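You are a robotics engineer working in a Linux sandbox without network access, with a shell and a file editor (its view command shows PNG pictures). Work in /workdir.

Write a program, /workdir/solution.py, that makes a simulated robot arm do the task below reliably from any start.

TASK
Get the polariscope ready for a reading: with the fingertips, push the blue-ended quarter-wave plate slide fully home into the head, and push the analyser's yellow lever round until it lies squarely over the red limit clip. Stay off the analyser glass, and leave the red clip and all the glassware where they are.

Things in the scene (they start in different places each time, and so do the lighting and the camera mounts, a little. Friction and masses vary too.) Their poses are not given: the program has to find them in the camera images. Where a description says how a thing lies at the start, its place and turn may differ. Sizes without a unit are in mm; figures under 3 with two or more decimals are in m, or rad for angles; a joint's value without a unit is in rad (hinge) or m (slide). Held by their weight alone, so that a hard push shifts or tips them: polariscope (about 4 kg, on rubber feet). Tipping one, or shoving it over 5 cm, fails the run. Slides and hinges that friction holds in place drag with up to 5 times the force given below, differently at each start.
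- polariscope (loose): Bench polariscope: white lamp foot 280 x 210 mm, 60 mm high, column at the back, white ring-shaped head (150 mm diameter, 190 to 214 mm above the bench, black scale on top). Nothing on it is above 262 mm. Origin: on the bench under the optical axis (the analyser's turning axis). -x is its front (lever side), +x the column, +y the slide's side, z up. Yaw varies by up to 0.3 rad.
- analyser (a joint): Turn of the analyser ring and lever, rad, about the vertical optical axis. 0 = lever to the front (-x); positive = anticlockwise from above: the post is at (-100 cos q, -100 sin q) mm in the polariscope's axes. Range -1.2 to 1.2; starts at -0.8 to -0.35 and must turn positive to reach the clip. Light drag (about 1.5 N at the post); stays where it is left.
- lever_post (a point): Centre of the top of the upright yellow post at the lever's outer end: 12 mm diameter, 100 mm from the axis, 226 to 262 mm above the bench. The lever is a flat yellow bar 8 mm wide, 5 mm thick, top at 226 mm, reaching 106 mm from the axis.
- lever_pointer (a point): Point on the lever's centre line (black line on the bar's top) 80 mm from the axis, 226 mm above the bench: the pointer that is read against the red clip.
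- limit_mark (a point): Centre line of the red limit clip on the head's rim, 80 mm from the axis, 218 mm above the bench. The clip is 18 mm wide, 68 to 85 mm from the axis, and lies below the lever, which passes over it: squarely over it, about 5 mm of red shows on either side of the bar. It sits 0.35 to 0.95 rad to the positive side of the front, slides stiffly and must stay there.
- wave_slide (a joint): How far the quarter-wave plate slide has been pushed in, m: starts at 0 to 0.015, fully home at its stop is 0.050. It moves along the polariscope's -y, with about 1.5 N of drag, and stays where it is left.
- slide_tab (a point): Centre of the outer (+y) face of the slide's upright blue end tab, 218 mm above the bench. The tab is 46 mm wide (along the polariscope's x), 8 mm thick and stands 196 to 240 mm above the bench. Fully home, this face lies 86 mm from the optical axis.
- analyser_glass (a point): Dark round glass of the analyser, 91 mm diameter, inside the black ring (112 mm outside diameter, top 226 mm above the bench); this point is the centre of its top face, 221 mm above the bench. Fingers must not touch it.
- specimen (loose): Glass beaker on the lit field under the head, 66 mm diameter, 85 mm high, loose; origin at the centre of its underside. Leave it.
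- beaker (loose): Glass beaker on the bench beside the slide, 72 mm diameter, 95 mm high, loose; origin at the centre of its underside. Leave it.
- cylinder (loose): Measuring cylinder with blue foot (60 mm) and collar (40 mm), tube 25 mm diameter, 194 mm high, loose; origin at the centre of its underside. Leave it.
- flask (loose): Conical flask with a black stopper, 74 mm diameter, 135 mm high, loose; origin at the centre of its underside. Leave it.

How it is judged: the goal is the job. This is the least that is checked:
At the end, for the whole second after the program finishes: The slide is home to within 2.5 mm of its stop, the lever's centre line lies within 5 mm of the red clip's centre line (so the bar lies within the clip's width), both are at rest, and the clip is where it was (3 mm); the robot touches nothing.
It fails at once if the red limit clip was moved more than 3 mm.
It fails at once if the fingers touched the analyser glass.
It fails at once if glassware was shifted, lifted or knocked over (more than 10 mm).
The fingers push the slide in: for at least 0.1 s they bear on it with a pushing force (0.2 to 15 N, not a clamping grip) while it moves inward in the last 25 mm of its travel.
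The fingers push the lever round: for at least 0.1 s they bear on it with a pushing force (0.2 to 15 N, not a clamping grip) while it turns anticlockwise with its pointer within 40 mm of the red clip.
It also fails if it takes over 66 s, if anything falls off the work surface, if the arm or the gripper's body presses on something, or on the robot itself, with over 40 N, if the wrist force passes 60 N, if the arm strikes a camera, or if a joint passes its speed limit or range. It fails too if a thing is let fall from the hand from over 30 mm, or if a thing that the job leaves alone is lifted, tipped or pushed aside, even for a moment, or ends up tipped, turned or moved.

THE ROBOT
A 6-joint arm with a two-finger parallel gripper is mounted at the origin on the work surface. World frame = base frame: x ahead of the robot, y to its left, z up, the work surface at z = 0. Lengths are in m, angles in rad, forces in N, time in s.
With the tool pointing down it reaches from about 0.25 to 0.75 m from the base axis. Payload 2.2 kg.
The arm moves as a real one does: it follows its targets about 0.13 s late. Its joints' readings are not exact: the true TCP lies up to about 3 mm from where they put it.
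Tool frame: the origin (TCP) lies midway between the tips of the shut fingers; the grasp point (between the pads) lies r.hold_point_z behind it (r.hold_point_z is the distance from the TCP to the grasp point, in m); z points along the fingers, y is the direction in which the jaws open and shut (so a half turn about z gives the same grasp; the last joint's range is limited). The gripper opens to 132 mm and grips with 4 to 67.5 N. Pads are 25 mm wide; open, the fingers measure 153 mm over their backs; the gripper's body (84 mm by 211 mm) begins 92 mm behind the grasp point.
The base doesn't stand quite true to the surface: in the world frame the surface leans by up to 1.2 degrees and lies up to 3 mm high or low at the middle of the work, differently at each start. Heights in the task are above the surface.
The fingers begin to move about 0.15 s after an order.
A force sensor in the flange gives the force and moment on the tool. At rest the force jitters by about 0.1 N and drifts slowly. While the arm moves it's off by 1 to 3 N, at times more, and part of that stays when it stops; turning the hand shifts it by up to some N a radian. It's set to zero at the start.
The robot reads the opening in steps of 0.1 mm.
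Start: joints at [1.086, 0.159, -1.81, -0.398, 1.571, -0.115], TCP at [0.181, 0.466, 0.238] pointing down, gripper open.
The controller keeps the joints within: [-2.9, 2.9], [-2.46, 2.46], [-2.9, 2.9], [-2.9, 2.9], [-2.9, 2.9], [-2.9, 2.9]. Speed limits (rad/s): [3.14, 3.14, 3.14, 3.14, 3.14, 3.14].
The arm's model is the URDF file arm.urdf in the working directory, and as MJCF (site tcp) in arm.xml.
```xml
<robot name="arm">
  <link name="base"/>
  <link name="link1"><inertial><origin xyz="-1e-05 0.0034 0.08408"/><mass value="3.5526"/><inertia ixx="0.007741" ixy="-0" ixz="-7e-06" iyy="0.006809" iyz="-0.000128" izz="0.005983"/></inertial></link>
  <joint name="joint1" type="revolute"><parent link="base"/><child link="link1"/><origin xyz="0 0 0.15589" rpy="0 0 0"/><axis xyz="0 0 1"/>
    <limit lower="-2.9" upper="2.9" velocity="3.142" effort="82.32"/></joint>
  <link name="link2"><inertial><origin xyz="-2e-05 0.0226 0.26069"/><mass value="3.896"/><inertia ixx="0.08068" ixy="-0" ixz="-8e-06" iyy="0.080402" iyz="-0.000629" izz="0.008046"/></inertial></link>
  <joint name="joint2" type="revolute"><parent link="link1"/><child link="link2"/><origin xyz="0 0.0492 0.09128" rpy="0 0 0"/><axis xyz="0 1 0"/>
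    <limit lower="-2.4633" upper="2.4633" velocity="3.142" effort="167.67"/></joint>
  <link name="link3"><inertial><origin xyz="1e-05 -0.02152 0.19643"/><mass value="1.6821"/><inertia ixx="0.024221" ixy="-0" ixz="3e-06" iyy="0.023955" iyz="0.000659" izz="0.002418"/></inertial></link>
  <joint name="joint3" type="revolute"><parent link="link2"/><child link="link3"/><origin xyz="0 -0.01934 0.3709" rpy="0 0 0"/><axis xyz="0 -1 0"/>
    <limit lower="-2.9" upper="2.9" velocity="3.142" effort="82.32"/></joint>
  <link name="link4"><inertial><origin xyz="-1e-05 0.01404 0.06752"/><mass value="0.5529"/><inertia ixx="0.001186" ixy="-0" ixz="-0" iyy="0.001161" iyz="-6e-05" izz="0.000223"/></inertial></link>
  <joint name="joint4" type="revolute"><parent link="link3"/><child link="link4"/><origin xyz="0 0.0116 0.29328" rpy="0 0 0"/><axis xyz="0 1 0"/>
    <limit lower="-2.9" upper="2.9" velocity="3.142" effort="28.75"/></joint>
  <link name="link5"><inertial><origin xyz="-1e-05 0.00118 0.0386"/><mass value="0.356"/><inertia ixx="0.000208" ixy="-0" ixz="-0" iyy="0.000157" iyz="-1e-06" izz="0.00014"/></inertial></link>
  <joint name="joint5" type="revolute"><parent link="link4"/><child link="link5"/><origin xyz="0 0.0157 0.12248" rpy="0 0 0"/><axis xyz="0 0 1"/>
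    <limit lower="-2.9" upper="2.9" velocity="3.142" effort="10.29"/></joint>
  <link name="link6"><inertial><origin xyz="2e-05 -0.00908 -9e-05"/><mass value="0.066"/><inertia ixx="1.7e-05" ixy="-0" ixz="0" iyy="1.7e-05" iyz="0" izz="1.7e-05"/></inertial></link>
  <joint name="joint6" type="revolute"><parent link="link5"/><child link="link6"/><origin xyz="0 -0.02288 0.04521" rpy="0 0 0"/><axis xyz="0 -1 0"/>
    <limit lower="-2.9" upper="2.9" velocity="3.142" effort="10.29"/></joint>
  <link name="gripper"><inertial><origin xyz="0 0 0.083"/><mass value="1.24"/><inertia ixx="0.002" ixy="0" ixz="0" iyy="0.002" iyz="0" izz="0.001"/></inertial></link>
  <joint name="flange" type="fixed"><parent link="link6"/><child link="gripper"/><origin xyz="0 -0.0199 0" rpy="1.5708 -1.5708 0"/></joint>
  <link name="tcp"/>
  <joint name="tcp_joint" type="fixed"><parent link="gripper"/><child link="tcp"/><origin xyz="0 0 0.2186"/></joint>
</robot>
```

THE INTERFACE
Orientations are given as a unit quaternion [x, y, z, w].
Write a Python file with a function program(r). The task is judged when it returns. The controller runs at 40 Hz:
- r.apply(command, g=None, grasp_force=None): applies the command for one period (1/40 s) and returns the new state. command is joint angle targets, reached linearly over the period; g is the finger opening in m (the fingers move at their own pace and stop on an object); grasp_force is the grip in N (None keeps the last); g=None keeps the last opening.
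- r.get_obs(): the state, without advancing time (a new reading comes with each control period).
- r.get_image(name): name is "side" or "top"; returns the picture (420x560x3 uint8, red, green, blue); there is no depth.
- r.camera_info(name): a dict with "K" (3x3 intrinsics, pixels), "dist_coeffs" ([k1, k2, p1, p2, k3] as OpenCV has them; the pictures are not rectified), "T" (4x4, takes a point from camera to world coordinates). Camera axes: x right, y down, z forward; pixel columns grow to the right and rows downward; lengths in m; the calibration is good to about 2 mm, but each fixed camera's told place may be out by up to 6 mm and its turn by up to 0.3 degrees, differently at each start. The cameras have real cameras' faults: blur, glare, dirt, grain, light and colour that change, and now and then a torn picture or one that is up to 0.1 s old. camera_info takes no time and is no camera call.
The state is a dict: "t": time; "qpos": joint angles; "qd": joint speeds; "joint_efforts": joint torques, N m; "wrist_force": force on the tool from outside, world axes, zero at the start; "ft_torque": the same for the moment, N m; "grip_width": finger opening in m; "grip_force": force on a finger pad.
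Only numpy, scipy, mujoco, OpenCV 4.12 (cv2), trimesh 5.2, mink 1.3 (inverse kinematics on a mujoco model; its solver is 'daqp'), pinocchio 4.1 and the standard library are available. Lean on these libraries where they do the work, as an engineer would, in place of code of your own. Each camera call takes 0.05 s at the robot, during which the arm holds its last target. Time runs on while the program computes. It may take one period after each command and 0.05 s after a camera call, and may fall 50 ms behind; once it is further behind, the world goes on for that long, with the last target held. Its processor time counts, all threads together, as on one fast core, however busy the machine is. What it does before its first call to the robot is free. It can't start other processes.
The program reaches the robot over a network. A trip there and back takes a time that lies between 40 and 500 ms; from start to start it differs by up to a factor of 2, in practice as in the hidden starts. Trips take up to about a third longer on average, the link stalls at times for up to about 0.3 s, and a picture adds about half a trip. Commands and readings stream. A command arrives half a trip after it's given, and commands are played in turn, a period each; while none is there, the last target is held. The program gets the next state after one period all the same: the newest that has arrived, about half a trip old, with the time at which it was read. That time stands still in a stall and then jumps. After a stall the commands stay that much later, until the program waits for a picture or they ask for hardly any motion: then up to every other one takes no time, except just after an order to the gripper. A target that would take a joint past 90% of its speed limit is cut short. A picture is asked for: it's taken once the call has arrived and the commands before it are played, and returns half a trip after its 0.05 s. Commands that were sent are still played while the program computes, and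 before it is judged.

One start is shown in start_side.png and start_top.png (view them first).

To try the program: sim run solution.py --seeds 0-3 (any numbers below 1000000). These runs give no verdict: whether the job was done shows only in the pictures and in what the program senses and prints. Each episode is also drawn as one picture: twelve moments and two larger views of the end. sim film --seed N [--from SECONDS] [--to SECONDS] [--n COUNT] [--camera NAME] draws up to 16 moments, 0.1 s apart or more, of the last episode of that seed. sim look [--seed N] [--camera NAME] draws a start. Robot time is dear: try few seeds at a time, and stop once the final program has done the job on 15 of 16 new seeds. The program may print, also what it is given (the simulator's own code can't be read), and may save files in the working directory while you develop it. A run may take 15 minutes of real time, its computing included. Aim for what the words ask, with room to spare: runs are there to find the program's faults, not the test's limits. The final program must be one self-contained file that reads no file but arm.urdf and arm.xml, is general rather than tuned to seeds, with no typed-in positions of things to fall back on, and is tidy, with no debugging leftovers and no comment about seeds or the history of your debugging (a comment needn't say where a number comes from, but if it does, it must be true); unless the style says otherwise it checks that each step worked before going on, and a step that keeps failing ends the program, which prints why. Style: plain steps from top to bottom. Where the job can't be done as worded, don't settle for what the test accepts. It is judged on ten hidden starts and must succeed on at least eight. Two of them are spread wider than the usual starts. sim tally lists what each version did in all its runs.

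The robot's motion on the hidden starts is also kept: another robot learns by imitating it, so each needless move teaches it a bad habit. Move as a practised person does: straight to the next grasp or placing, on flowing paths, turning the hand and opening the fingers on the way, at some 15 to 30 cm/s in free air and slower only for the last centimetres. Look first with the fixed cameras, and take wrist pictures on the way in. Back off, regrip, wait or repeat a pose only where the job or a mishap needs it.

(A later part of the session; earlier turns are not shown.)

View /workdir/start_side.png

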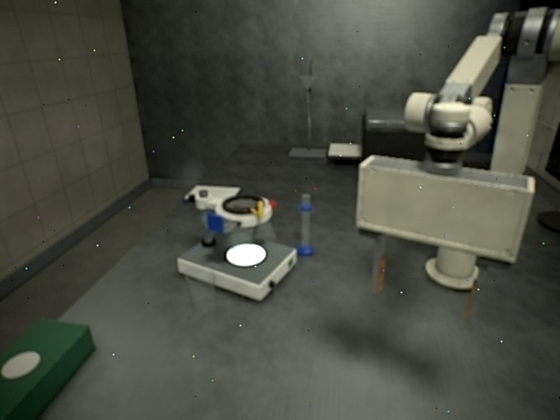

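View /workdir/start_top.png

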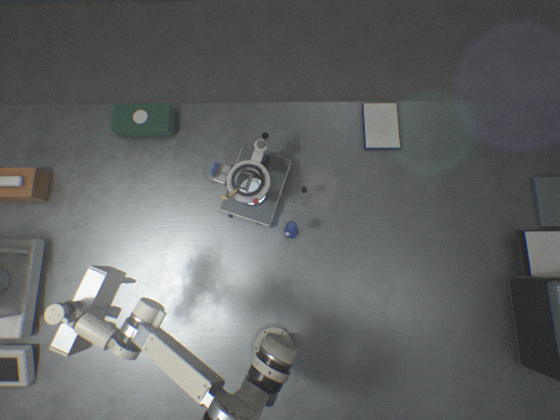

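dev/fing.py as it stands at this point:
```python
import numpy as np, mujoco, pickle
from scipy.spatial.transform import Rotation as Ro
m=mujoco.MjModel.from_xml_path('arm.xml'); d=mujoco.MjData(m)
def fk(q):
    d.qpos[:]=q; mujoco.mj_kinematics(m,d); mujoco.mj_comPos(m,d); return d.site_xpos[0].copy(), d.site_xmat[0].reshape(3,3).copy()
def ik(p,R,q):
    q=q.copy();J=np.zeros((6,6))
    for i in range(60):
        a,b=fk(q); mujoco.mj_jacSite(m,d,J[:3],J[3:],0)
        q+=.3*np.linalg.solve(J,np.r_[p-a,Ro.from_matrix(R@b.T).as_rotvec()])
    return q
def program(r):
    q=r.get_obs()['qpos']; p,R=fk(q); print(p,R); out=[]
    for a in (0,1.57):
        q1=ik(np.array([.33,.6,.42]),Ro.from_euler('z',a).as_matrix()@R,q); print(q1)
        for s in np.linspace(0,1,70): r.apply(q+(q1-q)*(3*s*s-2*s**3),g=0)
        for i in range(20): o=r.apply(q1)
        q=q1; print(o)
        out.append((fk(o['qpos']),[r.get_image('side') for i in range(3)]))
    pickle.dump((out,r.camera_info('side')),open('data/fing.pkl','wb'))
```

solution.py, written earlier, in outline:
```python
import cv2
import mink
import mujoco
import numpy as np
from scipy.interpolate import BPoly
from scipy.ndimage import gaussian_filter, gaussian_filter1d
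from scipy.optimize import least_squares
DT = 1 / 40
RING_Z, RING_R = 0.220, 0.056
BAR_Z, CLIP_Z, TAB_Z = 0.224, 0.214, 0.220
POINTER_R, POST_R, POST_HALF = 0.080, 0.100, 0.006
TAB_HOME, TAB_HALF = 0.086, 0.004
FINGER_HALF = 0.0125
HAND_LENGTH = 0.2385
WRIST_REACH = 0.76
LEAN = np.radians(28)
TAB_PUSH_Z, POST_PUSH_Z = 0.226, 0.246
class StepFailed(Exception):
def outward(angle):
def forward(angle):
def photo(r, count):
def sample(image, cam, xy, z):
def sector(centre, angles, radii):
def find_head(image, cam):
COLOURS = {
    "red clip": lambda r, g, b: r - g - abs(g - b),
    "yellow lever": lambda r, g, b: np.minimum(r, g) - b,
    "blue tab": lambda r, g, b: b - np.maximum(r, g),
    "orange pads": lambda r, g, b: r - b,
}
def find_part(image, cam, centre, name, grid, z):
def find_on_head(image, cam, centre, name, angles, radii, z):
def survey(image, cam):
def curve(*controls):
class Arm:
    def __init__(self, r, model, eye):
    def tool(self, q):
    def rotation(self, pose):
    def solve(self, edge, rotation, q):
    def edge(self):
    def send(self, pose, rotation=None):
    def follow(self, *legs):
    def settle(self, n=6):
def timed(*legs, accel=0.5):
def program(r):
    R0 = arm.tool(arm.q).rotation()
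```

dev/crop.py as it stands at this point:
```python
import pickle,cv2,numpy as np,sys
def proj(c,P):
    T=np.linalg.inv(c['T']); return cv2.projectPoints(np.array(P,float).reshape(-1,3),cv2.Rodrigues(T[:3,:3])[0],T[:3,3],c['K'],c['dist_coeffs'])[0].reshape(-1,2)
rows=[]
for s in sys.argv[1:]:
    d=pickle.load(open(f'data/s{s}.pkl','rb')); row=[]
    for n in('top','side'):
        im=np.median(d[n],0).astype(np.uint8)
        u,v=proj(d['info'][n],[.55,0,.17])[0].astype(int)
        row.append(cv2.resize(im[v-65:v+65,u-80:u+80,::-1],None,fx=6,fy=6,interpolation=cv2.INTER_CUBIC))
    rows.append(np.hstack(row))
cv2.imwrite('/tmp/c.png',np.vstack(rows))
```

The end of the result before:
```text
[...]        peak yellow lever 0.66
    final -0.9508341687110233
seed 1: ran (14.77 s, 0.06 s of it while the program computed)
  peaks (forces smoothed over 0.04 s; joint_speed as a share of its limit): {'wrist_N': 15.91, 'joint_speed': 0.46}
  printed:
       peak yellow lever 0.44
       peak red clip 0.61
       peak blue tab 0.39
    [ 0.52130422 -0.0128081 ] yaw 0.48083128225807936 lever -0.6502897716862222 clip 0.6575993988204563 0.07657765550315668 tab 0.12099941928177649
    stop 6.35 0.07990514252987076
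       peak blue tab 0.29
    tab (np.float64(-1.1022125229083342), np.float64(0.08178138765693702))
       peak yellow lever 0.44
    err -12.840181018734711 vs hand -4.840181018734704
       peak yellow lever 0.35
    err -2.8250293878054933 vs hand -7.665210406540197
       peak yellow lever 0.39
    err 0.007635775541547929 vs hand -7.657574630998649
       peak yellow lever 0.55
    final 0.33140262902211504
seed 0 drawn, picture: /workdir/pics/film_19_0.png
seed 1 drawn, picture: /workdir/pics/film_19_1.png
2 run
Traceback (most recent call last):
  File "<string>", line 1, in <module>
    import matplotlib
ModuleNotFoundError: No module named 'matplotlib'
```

```bash
cd /workdir; cat > dev/show.py <<'E'
import sys; sys.path.insert(0,'.')
import solution as S,pickle,numpy as np,cv2
rows=[]
for s in sys.argv[1:]:
    d=pickle.load(open(f'data/r{s}.pkl','rb')); cam=d['info']['top']; c=S.find_head(d['ims'][0][1].astype(np.float32),cam)
    k=np.linspace(.14,-.14,380); g=np.stack(np.meshgrid(k,k,indexing='ij'),-1)+c-[.02,0]
    row=[];t=1.5
    for n,im,o in d['ims']:
        if n=='top' and o['t']>t+.4:
            x=S.sample(im,cam,g,.22); cv2.putText(x,'%s %.1f'%(s,o['t']),(5,20),0,.6,(0,255,0),2); row.append(x)
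        t=o['t']
    rows.append(np.hstack((row+[0*row[0]]*5)[:5]))
cv2.imwrite('/tmp/c.png',np.vstack(rows)[...,::-1])
E
cat > dev/trace.py <<'E'
import sys,pickle,numpy as np
from fing import fk
np.set_printoptions(precision=1,suppress=True,linewidth=200)
d=pickle.load(open(f'data/r{sys.argv[1]}.pkl','rb')); yaw=float(sys.argv[2]); a,b,st=map(float,sys.argv[3:6])
M=np.array([[np.sin(yaw),-np.cos(yaw),0],[np.cos(yaw),np.sin(yaw),0],[0,0,1]])
for q,o in d['steps'][::int(st)]:
    if a<o['t']<b: print('%.2f'%o['t'],M@fk(q)[0]*1e3,M@fk(o['qpos'])[0]*1e3,-M@o['wrist_force'])
E
python3 dev/show.py 0 1; python3 dev/trace.py 0 -.623 2.5 15 4;python3 dev/trace.py 1 .48 2.5 12 4
```

View /tmp/c.png

View /workdir/pics/film_19_1.png

```text
2.58 [-511.3  336.3  243.4] [-507.3  257.2  250.4] [-0.6 -0.1  0.3]
2.66 [-511.7  364.4  241.8] [-508.4  280.6  249.7] [0.2 0.1 1. ]
2.77 [-511.7  392.5  240. ] [-509.6  313.4  248.4] [ 1.1 -0.2  2.3]
2.88 [-511.1  420.6  238. ] [-510.3  341.6  247.1] [ 0.6 -1.1  1.4]
2.98 [-509.9  448.6  235.9] [-510.7  369.7  245.6] [ 0.7 -0.6  1.3]
3.07 [-507.7  476.5  233.6] [-510.7  395.4  244.2] [ 0.6 -0.5  0.9]
3.17 [-504.   504.2  231.1] [-510.1  425.9  242.2] [-0.2 -0.1  1.5]
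3.27 [-498.3  531.   228.5] [-508.9  451.6  240.5] [ 0.3 -0.9  0.2]
3.38 [-490.3  552.7  226.2] [-506.3  481.9  238.2] [ 0.1 -0.7  1.7]
3.48 [-480.1  567.7  224.6] [-502.3  509.5  236. ] [ 0.6 -1.   1.9]
3.57 [-469.2  575.   223.7] [-496.7  533.3  233.8] [-0.5 -1.9  1.2]
3.67 [-461.3  576.6  223.5] [-488.4  554.4  231.1] [ 0.4 -1.   1.2]
3.77 [-456.9  576.7  223.5] [-477.8  568.4  228. ] [-0.6 -2.4  1.8]
3.88 [-452.9  576.7  223.5] [-466.3  574.8  222.3] [ 0.7 -1.9  2.4]
3.98 [-448.9  576.6  223.5] [-458.8  575.8  221. ] [-0.  -1.2  2. ]
4.08 [-444.9  576.6  223.5] [-454.6  576.   222.1] [ 0.5 -1.   1.1]
4.17 [-440.9  576.6  223.5] [-451.2  576.   222.4] [ 0.4 -0.7  1.7]
4.27 [-436.9  576.6  223.5] [-447.2  575.9  222.3] [ 0.3 -1.8  1.8]
4.38 [-432.9  576.6  223.5] [-442.9  575.9  222.2] [ 0.3 -0.5  1.7]
4.47 [-428.9  576.6  223.5] [-441.1  575.7  222.5] [ 8.9 -4.1  4.7]
4.57 [-424.9  576.6  223.5] [-438.1  575.7  222.5] [ 8.3 -5.5  5.1]
4.67 [-420.9  576.6  223.5] [-433.9  575.7  222.5] [ 8.1 -5.2  5.2]
4.78 [-416.9  576.6  223.5] [-429.9  575.7  222.5] [ 7.3 -6.2  5.2]
4.87 [-413.1  576.6  223.5] [-426.3  575.8  222.4] [ 7.4 -6.4  5.4]
4.97 [-412.   576.6  223.5] [-422.2  575.8  222.4] [ 7.8 -6.1  5.5]
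5.08 [-411.2  576.6  223.5] [-417.9  575.9  222.4] [ 7.3 -7.1  5.8]
5.17 [-410.4  576.6  223.5] [-414.7  575.9  222.4] [ 6.5 -6.6  5.9]
5.28 [-409.6  576.6  223.5] [-413.4  575.9  222.4] [ 7.3 -6.7  6. ]
5.37 [-408.8  576.6  223.5] [-412.7  575.9  222.4] [ 8.1 -6.6  5.9]
5.47 [-408.   576.6  223.5] [-411.9  575.9  222.4] [ 7.7 -6.7  6. ]
5.58 [-407.2  576.6  223.5] [-411.1  575.9  222.3] [ 8.  -6.9  6.5]
5.67 [-406.4  576.6  223.5] [-410.3  575.9  222.3] [ 7.9 -7.2  6.1]
5.78 [-405.6  576.6  223.5] [-409.5  576.   222.3] [ 7.9 -7.   6.1]
5.88 [-404.8  576.6  223.5] [-408.7  576.   222.3] [ 8.3 -7.2  6.4]
5.97 [-404.   576.6  223.5] [-407.9  576.   222.3] [ 7.9 -7.3  6. ]
6.07 [-403.2  576.6  223.5] [-407.1  576.   222.3] [ 8.5 -6.8  6.4]
6.17 [-402.4  576.6  223.5] [-406.3  576.   222.3] [ 8.4 -6.9  6.5]
6.26 [-401.6  576.6  223.5] [-405.6  576.   222.3] [ 8.  -7.3  7.1]
6.38 [-400.8  576.6  223.5] [-404.7  576.   222.3] [ 8.8 -7.6  6.9]
6.47 [-400.   576.6  223.5] [-403.9  576.   222.3] [ 8.4 -6.7  6.1]
6.57 [-399.2  576.6  223.5] [-403.1  576.   222.3] [ 7.6 -7.   6.8]
6.67 [-398.4  576.6  223.5] [-402.3  576.   222.3] [ 8.3 -6.5  6.2]
6.77 [-397.6  576.6  223.5] [-401.7  576.   222.3] [ 9.7 -6.8  7.1]
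6.88 [-396.8  576.6  223.5] [-401.6  575.9  222.4] [11.5 -6.9  7.6]
6.97 [-396.   576.6  223.5] [-401.2  575.8  222.6] [11.9 -7.1  6.6]
7.08 [-395.2  576.6  223.5] [-400.8  575.8  222.9] [12.1 -7.3  6.1]
7.17 [-394.4  576.6  223.5] [-400.3  575.8  223.3] [12.9 -6.9  5.3]
7.28 [-393.6  576.6  223.5] [-399.8  575.8  223.6] [13.7 -7.6  5.3]
7.38 [-392.8  576.6  223.5] [-399.3  575.9  223.9] [13.8 -7.9  4.3]
7.47 [-392.   576.6  223.5] [-398.8  575.9  224.2] [14.1 -8.   4.1]
7.56 [-391.2  576.6  223.5] [-398.4  575.9  224.5] [15.1 -7.7  2.9]
7.67 [-390.4  576.6  223.5] [-397.8  575.9  224.9] [15.8 -7.3  2.8]
7.78 [-389.6  576.6  223.5] [-397.3  575.9  225.2] [16.6 -7.   1.8]
7.88 [-388.8  576.6  223.5] [-396.8  575.9  225.6] [16.8 -7.1  0.8]
7.97 [-388.   576.6  223.5] [-396.3  575.9  225.9] [16.3 -6.9  0.3]
8.07 [-387.2  576.6  223.5] [-395.8  575.9  226.2] [17.8 -6.9 -0.5]
8.18 [-386.4  576.6  223.5] [-395.3  575.9  226.5] [17.8 -6.5 -1.3]
8.27 [-385.8  576.6  223.5] [-394.9  575.9  226.8] [17.7 -6.1 -2.2]
8.37 [-387.2  576.6  223.5] [-394.4  575.9  227.2] [17.5 -6.5 -2.9]
8.47 [-392.1  576.6  223.5] [-393.8  575.9  227.5] [18.2 -6.3 -3.6]
8.57 [-397.   576.6  223.5] [-393.7  575.9  227.6] [18.4 -6.5 -3. ]
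8.67 [-398.6  576.6  223.5] [-393.5  576.   228. ] [12.6 -4.6  2.4]
8.77 [-398.6  576.6  223.5] [-394.4  576.4  227.4] [12.5 -0.7  4.8]
9.09 [-399.2  576.6  224. ] [-397.3  576.4  225.4] [10.6  0.3  6.2]
9.18 [-402.4  576.4  227.4] [-397.3  576.4  225.4] [10.5  0.1  6.2]
9.29 [-406.3  575.1  232.4] [-397.2  576.3  225.6] [10.  -1.   7.9]
9.39 [-408.2  572.5  236.6] [-397.5  576.3  226.4] [ 7.1 -1.3 10.3]
9.45 [-407.9  569.2  239.5] [-399.8  575.8  228.4] [ 8.5 -2.5  9.8]
9.59 [-406.3  565.1  241.4] [-405.5  573.9  234.9] [ 1.  -2.9 -0.2]
9.69 [-403.5  560.2  242.7] [-406.8  572.   235.3] [ 0.4 -3.3  2.9]
9.78 [-399.7  554.1  243.6] [-407.   569.8  238.8] [ 0.3 -3.6  0.8]
9.89 [-394.5  545.7  244.1] [-404.5  564.6  240.5] [-0.9 -3.5  0.7]
9.99 [-388.   533.9  244.2] [-401.6  559.5  241.7] [ 0.2 -3.3  1.9]
10.07 [-384.2  525.5  244.2] [-398.4  554.4  242.5] [ 0.7 -4.9  1.5]
10.18 [-381.9  521.5  244.1] [-392.7  545.3  243. ] [-0.2 -5.7  1. ]
10.29 [-379.5  517.9  244.1] [-386.3  534.6  243.8] [-0.4 -6.   0.3]
10.38 [-376.9  514.5  244. ] [-381.4  527.5  243.7] [-1.1 -5.2  1.9]
10.49 [-374.2  511.1  244. ] [-377.   523.6  243.7] [-0.9 -5.8  1.3]
10.59 [-370.5  507.   243.9] [-373.8  520.5  243.6] [-0.  -5.8  0.8]
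10.69 [-364.5  501.1  243.7] [-371.1  517.5  243.6] [ 0.5 -8.3  1.6]
10.79 [-357.9  495.6  243.6] [-368.2  514.5  243.7] [-1.1 -7.8  1.7]
10.89 [-350.7  490.7  243.4] [-364.   510.3  243.5] [ 0.5 -8.9  1.8]
10.99 [-343.2  486.4  243.1] [-358.1  504.9  243.4] [ 0.7 -8.4  2.8]
11.07 [-335.4  482.7  242.9] [-352.5  500.6  243.4] [ 0.1 -8.3  4.2]
11.19 [-327.2  479.8  242.6] [-344.4  494.8  243.4] [ 2.5 -5.7  4.2]
11.29 [-318.8  477.5  242.3] [-337.4  490.   243.2] [ 0.8 -5.2  1.7]
11.39 [-310.2  476.   242. ] [-329.4  487.   243.2] [ 1.5 -9.8  4.1]
11.48 [-301.6  475.2  241.7] [-322.3  483.9  242.9] [ 2.  -5.7  3.1]
11.59 [-292.8  475.1  241.4] [-313.5  481.3  242.7] [ 2.7 -4.   1.2]
11.68 [-284.1  475.8  241.1] [-305.9  479.6  242.4] [ 2.4 -4.6  1. ]
11.78 [-275.5  477.3  240.7] [-297.4  478.5  242. ] [ 2.7 -4.   2.3]
11.89 [-267.   479.5  240.4] [-288.1  478.2  241.6] [ 2.3 -3.4  3.3]
11.99 [-258.8  482.4  240. ] [-279.7  479.   241.3] [ 3.2 -2.7  3.6]
12.08 [-252.9  485.   239.8] [-271.9  480.2  241. ] [ 2.5 -0.4  2.2]
12.19 [-250.6  486.1  239.7] [-262.9  482.4  240.5] [ 2.  -0.9  3.1]
12.28 [-250.2  486.3  239.7] [-255.9  484.5  240.1] [1.1 0.4 2.8]
12.39 [-250.2  486.3  239.7] [-250.3  485.8  239.4] [0.3 1.8 3.5]
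12.72 [-248.7  487.1  239.6] [-247.9  487.3  239.5] [-0.7  2.2  3.6]
12.82 [-247.3  487.9  239.6] [-248.5  487.2  239.7] [-1.1  1.5  3.3]
12.93 [-247.3  487.9  239.6] [-248.4  487.6  239.8] [-1.8  1.7  3.4]
13.26 [-246.9  488.1  239.6] [-247.4  487.8  239.6] [-0.8  2.4  3.3]
13.36 [-245.2  489.1  239.5] [-247.4  487.8  239.6] [-1.   2.8  3.2]
13.46 [-245.2  489.1  239.5] [-247.2  488.2  239.6] [-1.1  3.9  3.1]
13.75 [-245.4  489.   239.5] [-246.1  488.6  239.5] [-1.2  2.3  3.5]
13.87 [-247.7  487.8  240.1] [-246.1  488.6  239.5] [-1.1  2.3  3.4]
13.97 [-252.7  485.4  244.6] [-246.1  488.6  239.5] [-1.2  2.4  3.3]
14.07 [-257.7  483.1  256. ] [-245.7  486.8  238.9] [-1.6  2.   4. ]
14.17 [-260.9  481.6  270.3] [-248.2  484.9  243.1] [-2.3  1.8  2.8]
14.26 [-262.8  480.9  283.1] [-252.   484.2  251.6] [-2.3  1.5  4.2]
14.37 [-263.7  480.6  291.1] [-255.8  483.2  263.4] [-2.   1.6  3.2]
14.47 [-264.   480.5  294.1] [-258.3  482.6  275.5] [-1.3  0.7  2.2]
14.57 [-264.   480.5  294.3] [-259.8  482.4  285.8] [-2.2  0.8  2.3]
2.52 [ 85.2 456.  221. ] [ 24.9 453.3 231.5] [8.1 3.9 0.4]
2.63 [ 97.4 456.3 220.4] [ 51.9 456.6 228.7] [7.3 3.6 0.7]
2.72 [104.6 456.4 220.3] [ 69.2 457.8 226.8] [6.5 3.5 1.7]
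2.82 [108.7 456.4 220.3] [ 85.5 458.6 225.5] [7.  4.1 1. ]
2.92 [112.7 456.4 220.3] [ 97.9 458.2 224.1] [7.3 4.1 1.4]
3.03 [116.7 456.4 220.3] [105.3 457.3 222.4] [7.4 2.6 1.3]
3.13 [120.7 456.4 220.3] [110.  457.  221.6] [8.2 3.7 0.9]
3.23 [124.7 456.4 220.3] [114.3 456.7 221.2] [7.6 3.1 2. ]
3.32 [128.7 456.4 220.3] [117.8 456.6 220.9] [8.2 4.1 1.2]
3.42 [132.7 456.4 220.3] [122.3 456.5 220.7] [8.5 3.  1.3]
3.52 [136.7 456.4 220.3] [125.7 456.6 220.4] [14.   4.4 -0.9]
3.62 [140.7 456.4 220.3] [129.  456.7 220.5] [12.2  4.6  0.1]
3.73 [143.3 456.4 220.3] [133.7 456.7 220.5] [12.9  3.7  0.3]
3.83 [144.1 456.4 220.3] [137.5 456.8 220.4] [12.9  3.   1.2]
3.93 [144.9 456.4 220.3] [141.5 456.8 220.4] [12.5  1.6  0.3]
4.03 [145.7 456.4 220.3] [143.4 456.8 220.5] [13.   1.6  1. ]
4.12 [146.5 456.4 220.3] [144.2 456.8 220.5] [12.6  1.3  1.5]
4.23 [147.3 456.4 220.3] [145.1 456.8 220.5] [12.2  1.2  1.4]
4.32 [148.1 456.4 220.3] [145.7 456.8 220.5] [12.8  1.   1.1]
4.42 [148.9 456.4 220.3] [146.6 456.8 220.5] [12.4  1.7  1.4]
4.53 [149.7 456.4 220.3] [147.4 456.8 220.4] [12.5  1.2  1.7]
4.63 [150.5 456.4 220.3] [148.2 456.9 220.4] [12.5  0.8  1.2]
4.72 [151.3 456.4 220.3] [148.9 456.9 220.4] [12.8  0.8  1.3]
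4.83 [152.1 456.4 220.3] [149.7 456.9 220.4] [12.9  0.1  0.8]
4.92 [152.9 456.4 220.3] [150.5 456.9 220.4] [12.5  0.8  1. ]
5.03 [153.7 456.4 220.3] [151.3 456.9 220.4] [12.2  0.4  1. ]
5.12 [154.5 456.4 220.3] [152.  456.9 220.4] [12.6 -0.   0.5]
5.23 [155.3 456.4 220.3] [152.9 456.9 220.4] [13.5 -0.6  0.6]
5.33 [156.1 456.4 220.3] [153.7 456.9 220.4] [13.4 -0.1  1.1]
5.43 [156.9 456.4 220.3] [154.5 457.  220.4] [12.2  0.2  1. ]
5.53 [157.7 456.4 220.3] [155.2 457.  220.4] [12.4 -0.2  0.9]
5.63 [158.5 456.4 220.3] [156.  457.  220.4] [12.8  0.1  1.1]
5.72 [159.3 456.4 220.3] [156.7 457.  220.4] [12.8  0.4  1.6]
5.83 [160.1 456.4 220.3] [157.5 457.  220.4] [12.1  0.1  1.3]
5.92 [160.9 456.4 220.3] [158.3 457.  220.4] [12.9  0.2  1.5]
6.03 [161.7 456.4 220.3] [159.1 457.  220.4] [12.7  0.2  1.9]
6.13 [162.5 456.4 220.3] [160.  457.  220.4] [13.  -0.5  1.9]
6.23 [163.3 456.4 220.3] [160.8 457.  220.4] [13.3 -0.2  1.9]
6.33 [164.1 456.4 220.3] [161.  457.2 220.3] [17.   1.7  0. ]
6.43 [162.9 456.4 220.3] [161.2 457.3 220.3] [20.3  3.3 -2.1]
6.53 [158.3 456.4 220.3] [161.3 457.4 220.2] [22.6  5.3 -3.6]
6.62 [157.  456.4 220.3] [161.3 457.4 220.2] [23.3  5.1 -4.1]
6.72 [157.  456.4 220.3] [161.3 457.4 220.2] [20.2  5.5 -3. ]
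7.04 [156.  456.4 221.3] [160.8 457.2 220.2] [12.3  0.2 -0.8]
7.14 [152.2 455.7 225.4] [160.8 457.2 220.2] [12.2 -0.  -1.2]
7.24 [148.9 453.2 230.4] [160.5 456.  219.2] [8.4 2.6 0.1]
7.34 [148.  449.  234.2] [157.2 450.8 216.5] [7.9 4.2 2.2]
7.45 [149.1 444.1 236.8] [153.7 448.8 221.4] [8.2 3.2 0.6]
7.54 [151.6 438.5 238.5] [150.4 447.3 226.3] [9.2 3.  1.8]
7.64 [155.3 431.9 239.8] [149.2 443.9 231.8] [8.4 2.6 0.6]
7.74 [160.2 423.9 240.6] [150.8 439.  235.9] [ 8.   2.2 -0.8]
7.84 [166.7 413.3 241.1] [153.8 433.1 237.5] [10.5  0.7  0.8]
7.94 [173.3 402.  241. ] [158.1 425.7 238.2] [ 8.2 -0.5 -0.3]
8.05 [176.6 396.  240.9] [164.9 415.8 237.2] [10.2  0.8  2.7]
8.14 [179.3 392.6 240.8] [171.2 408.  238.4] [ 8.3 -1.7 -0.7]
8.25 [182.1 389.3 240.7] [175.3 397.7 238.6] [9.8 1.7 1.1]
8.34 [185.1 386.1 240.6] [177.9 393.3 238.6] [8.3 0.7 1.6]
8.44 [188.2 383.  240.5] [180.7 389.9 238.6] [9.3 0.6 1.8]
8.54 [193.4 378.4 240.3] [183.6 386.7 238.4] [9.2 0.8 1.6]
8.65 [200.3 373.2 240.1] [185.8 384.4 238.4] [14.6 -2.6  1.3]
8.74 [207.7 368.5 239.9] [189.4 381.1 238.2] [15.3 -1.8  0.6]
8.84 [215.5 364.5 239.7] [195.4 376.3 237.9] [14.8 -0.5 -1.3]
8.95 [223.5 361.2 239.5] [203.  371.1 237.6] [16.7  1.4 -0.3]
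9.04 [231.8 358.6 239.3] [210.  367.2 237.4] [15.7  1.8 -0.4]
9.14 [240.3 356.7 239.1] [217.9 363.6 237.2] [16.5  3.6 -2.3]
9.25 [248.9 355.6 238.9] [226.9 360.4 236.9] [15.9  4.7 -2.1]
9.34 [257.6 355.2 238.8] [234.3 358.  237.6] [14.4  2.4  5.4]
9.44 [266.3 355.5 238.6] [242.4 356.3 237.7] [14.6  2.3  5.6]
9.55 [274.9 356.6 238.5] [251.7 355.5 237.5] [14.7  2.8  5.7]
9.64 [283.4 358.4 238.4] [259.7 355.4 237.3] [13.7  5.1  6.1]
9.74 [291.4 360.8 238.2] [268.4 356.1 237. ] [13.2  5.9  4.6]
9.84 [296.2 362.7 238.2] [277.  357.5 236.8] [12.8  7.   4.6]
9.95 [297.8 363.3 238.2] [286.  359.6 236.6] [12.   6.7  5.4]
10.05 [297.8 363.3 238.2] [292.1 361.3 236.4] [12.1  4.1  3.7]
10.36 [298.2 363.5 238.2] [295.8 362.5 236.6] [12.1  5.7  5.9]
10.45 [300.6 364.8 238.1] [295.8 362.6 236.6] [12.1  5.6  5.6]
10.57 [303.2 366.1 238.1] [296.1 362.9 236.7] [12.3  7.1  6.5]
10.66 [305.7 367.5 238.1] [297.7 363.7 236.7] [11.4  8.   5.6]
10.75 [308.3 368.8 238.1] [300.  364.7 236.6] [11.4  7.8  5.6]
10.86 [310.8 370.2 238. ] [302.6 365.9 236.4] [12.1  7.   3.8]
10.97 [312.3 370.9 238. ] [305.  367.  236.1] [11.8  7.2  2.1]
11.06 [312.3 370.9 238. ] [306.8 367.8 235.8] [11.9  7.5  1.1]
11.37 [312.7 371.2 238. ] [308.9 368.6 235.6] [10.9  6.9  0.6]
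11.47 [314.8 372.6 238. ] [308.9 368.7 235.6] [10.7  6.9  0.7]
11.57 [315.3 372.9 238. ] [309.  368.9 235.6] [11.   7.8  1.2]
11.68 [315.3 372.9 238. ] [310.7 369.9 235.6] [10.3  8.   1.3]
11.98 [314.4 372.4 238.1] [311.9 370.6 235.5] [10.5  7.6  1. ]
```

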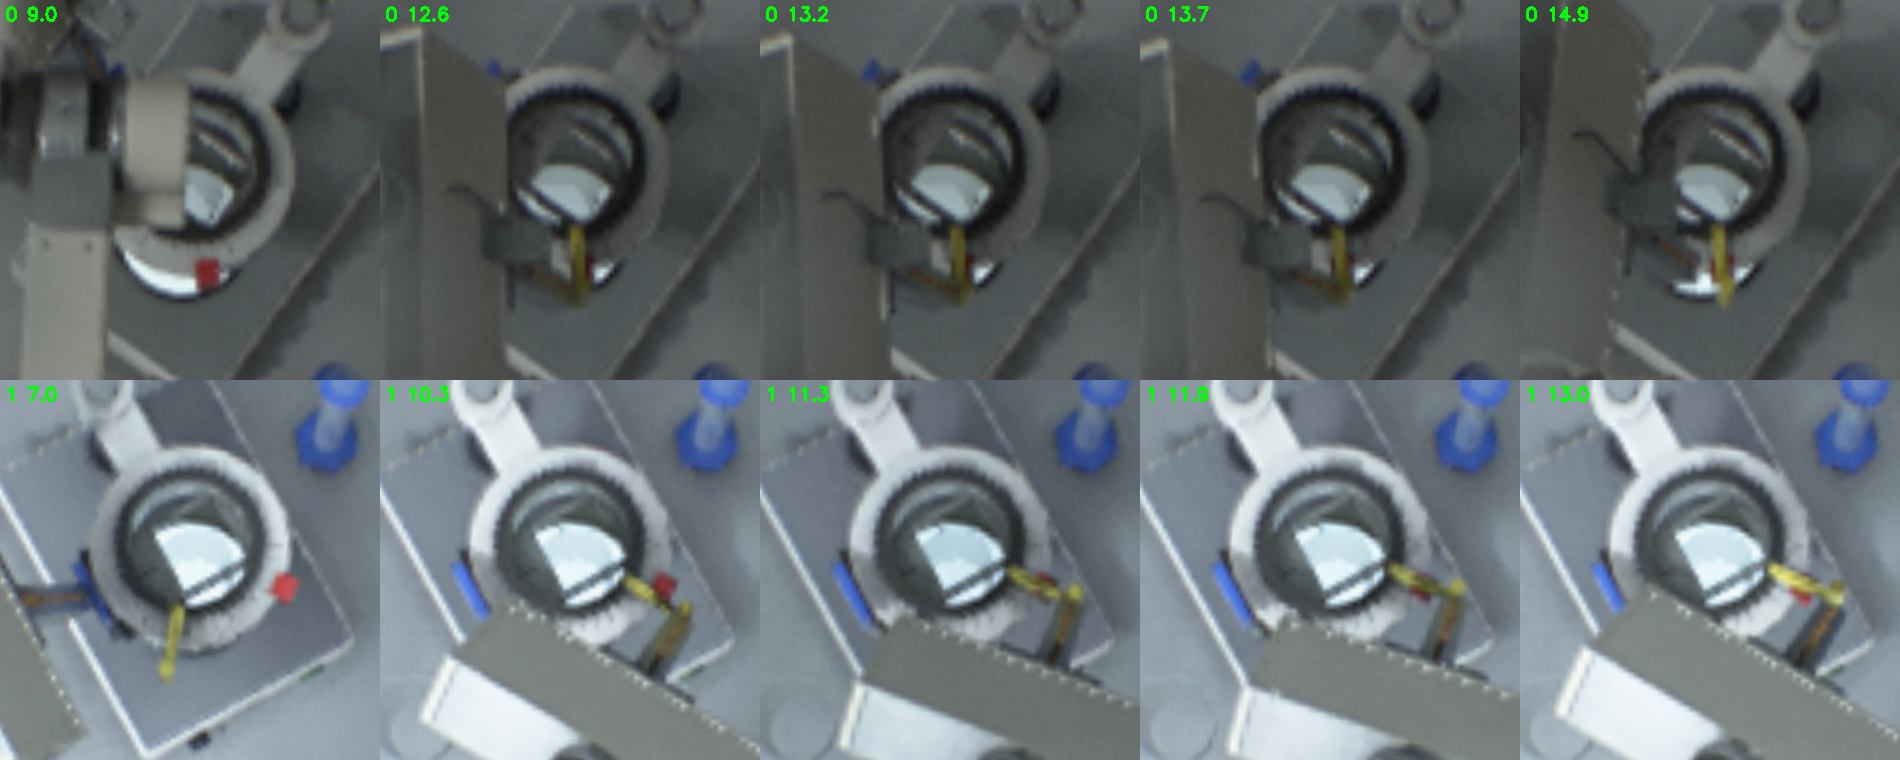

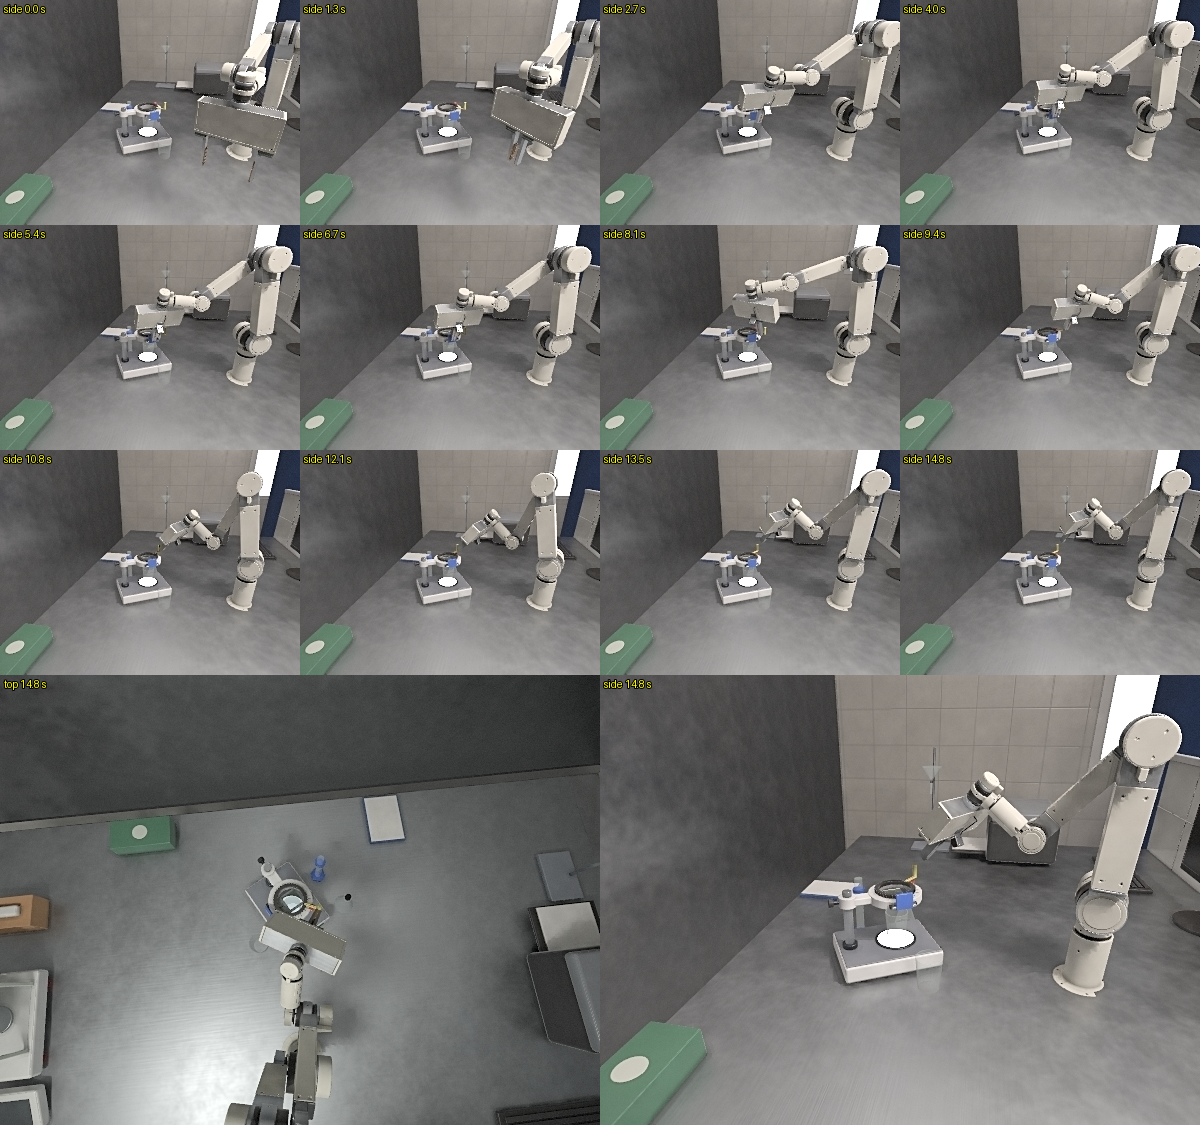

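```bash
cd /workdir; cat > dev/side.py <<'E'
import sys; sys.path.insert(0,'.')
import solution as S,pickle,numpy as np,cv2
from scipy.ndimage import gaussian_filter
S.print=lambda *a:None
out=[]
for s in range(16):
    d=pickle.load(open(f'data/s{s}.pkl','rb')); c,yaw,tab,lev,clip=S.survey(np.median(d['top'],0).astype(np.float32),d['info']['top'])
    cam=d['info']['side']; im=d['side'][0].astype(np.float32); res=[];row=[]
    for p,name,zr,w in((c+.1*S.outward(lev),'yellow lever',(.243,.258),.025),(c-(tab-.004)*S.forward(yaw),'blue tab',(.21,.226),.045)):
        v=p-cam['T'][:2,3]; v/=np.linalg.norm(v); a=np.array([-v[1],v[0]])
        U,Z=np.meshgrid(np.arange(-w,w,.001),np.arange(*zr,.001))
        col=S.COLOURS[name](*cv2.split(S.sample(im,cam,p+U[...,None]*a,Z))); pk=gaussian_filter(col,2).max()
        res+=[np.average(U,weights=np.clip(col/pk-.5,0,.3))*1e3,pk]
        U,Z=np.meshgrid(np.linspace(.05,-.05,230),np.linspace(.28,.18,230)); o=S.sample(im,cam,p+U[...,None]*a,Z); o[::4,115]=(255,0,0);o[41,::4]=o[92,::4]=o[193,::4]=(255,0,0); row.append(o)
    out.append(np.hstack(row)); print(s,np.round(res,1))
cv2.imwrite('/tmp/c.png',np.vstack([np.hstack(out[i:i+4]) for i in range(0,16,4)])[...,::-1].astype(np.uint8))
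E
python3 dev/side.py
```

View /tmp/c.png

```text
0 [-1.  83.5 -6.5 73.7]
1 [  2.4  84.5  -0.7 110.2]
2 [ 1.6 74.6 -4.5 96.1]
3 [ 3.1 69.5 -0.7 67.3]
4 [ 2.8 54.4  0.9 18.3]
5 [  6.1  84.2   1.7 135.4]
6 [ 1.3 72.  -3.7 60.8]
7 [  4.3  82.   -0.7 110.7]
8 [-1.9 27.4 -2.2 36.5]
9 [-1.6 54.  -2.6 85.7]
10 [ 7.1 68.8  4.1 64.3]
11 [15.3 73.1 11.2 61.5]
12 [-0.6 -0.7 -0.4 28.7]
13 [ -6.1  51.2 -11.6  67.7]
14 [ 2.5 36.8 -0.1 67.1]
15 [-0.8 10.8 -4.6 46.6]
```

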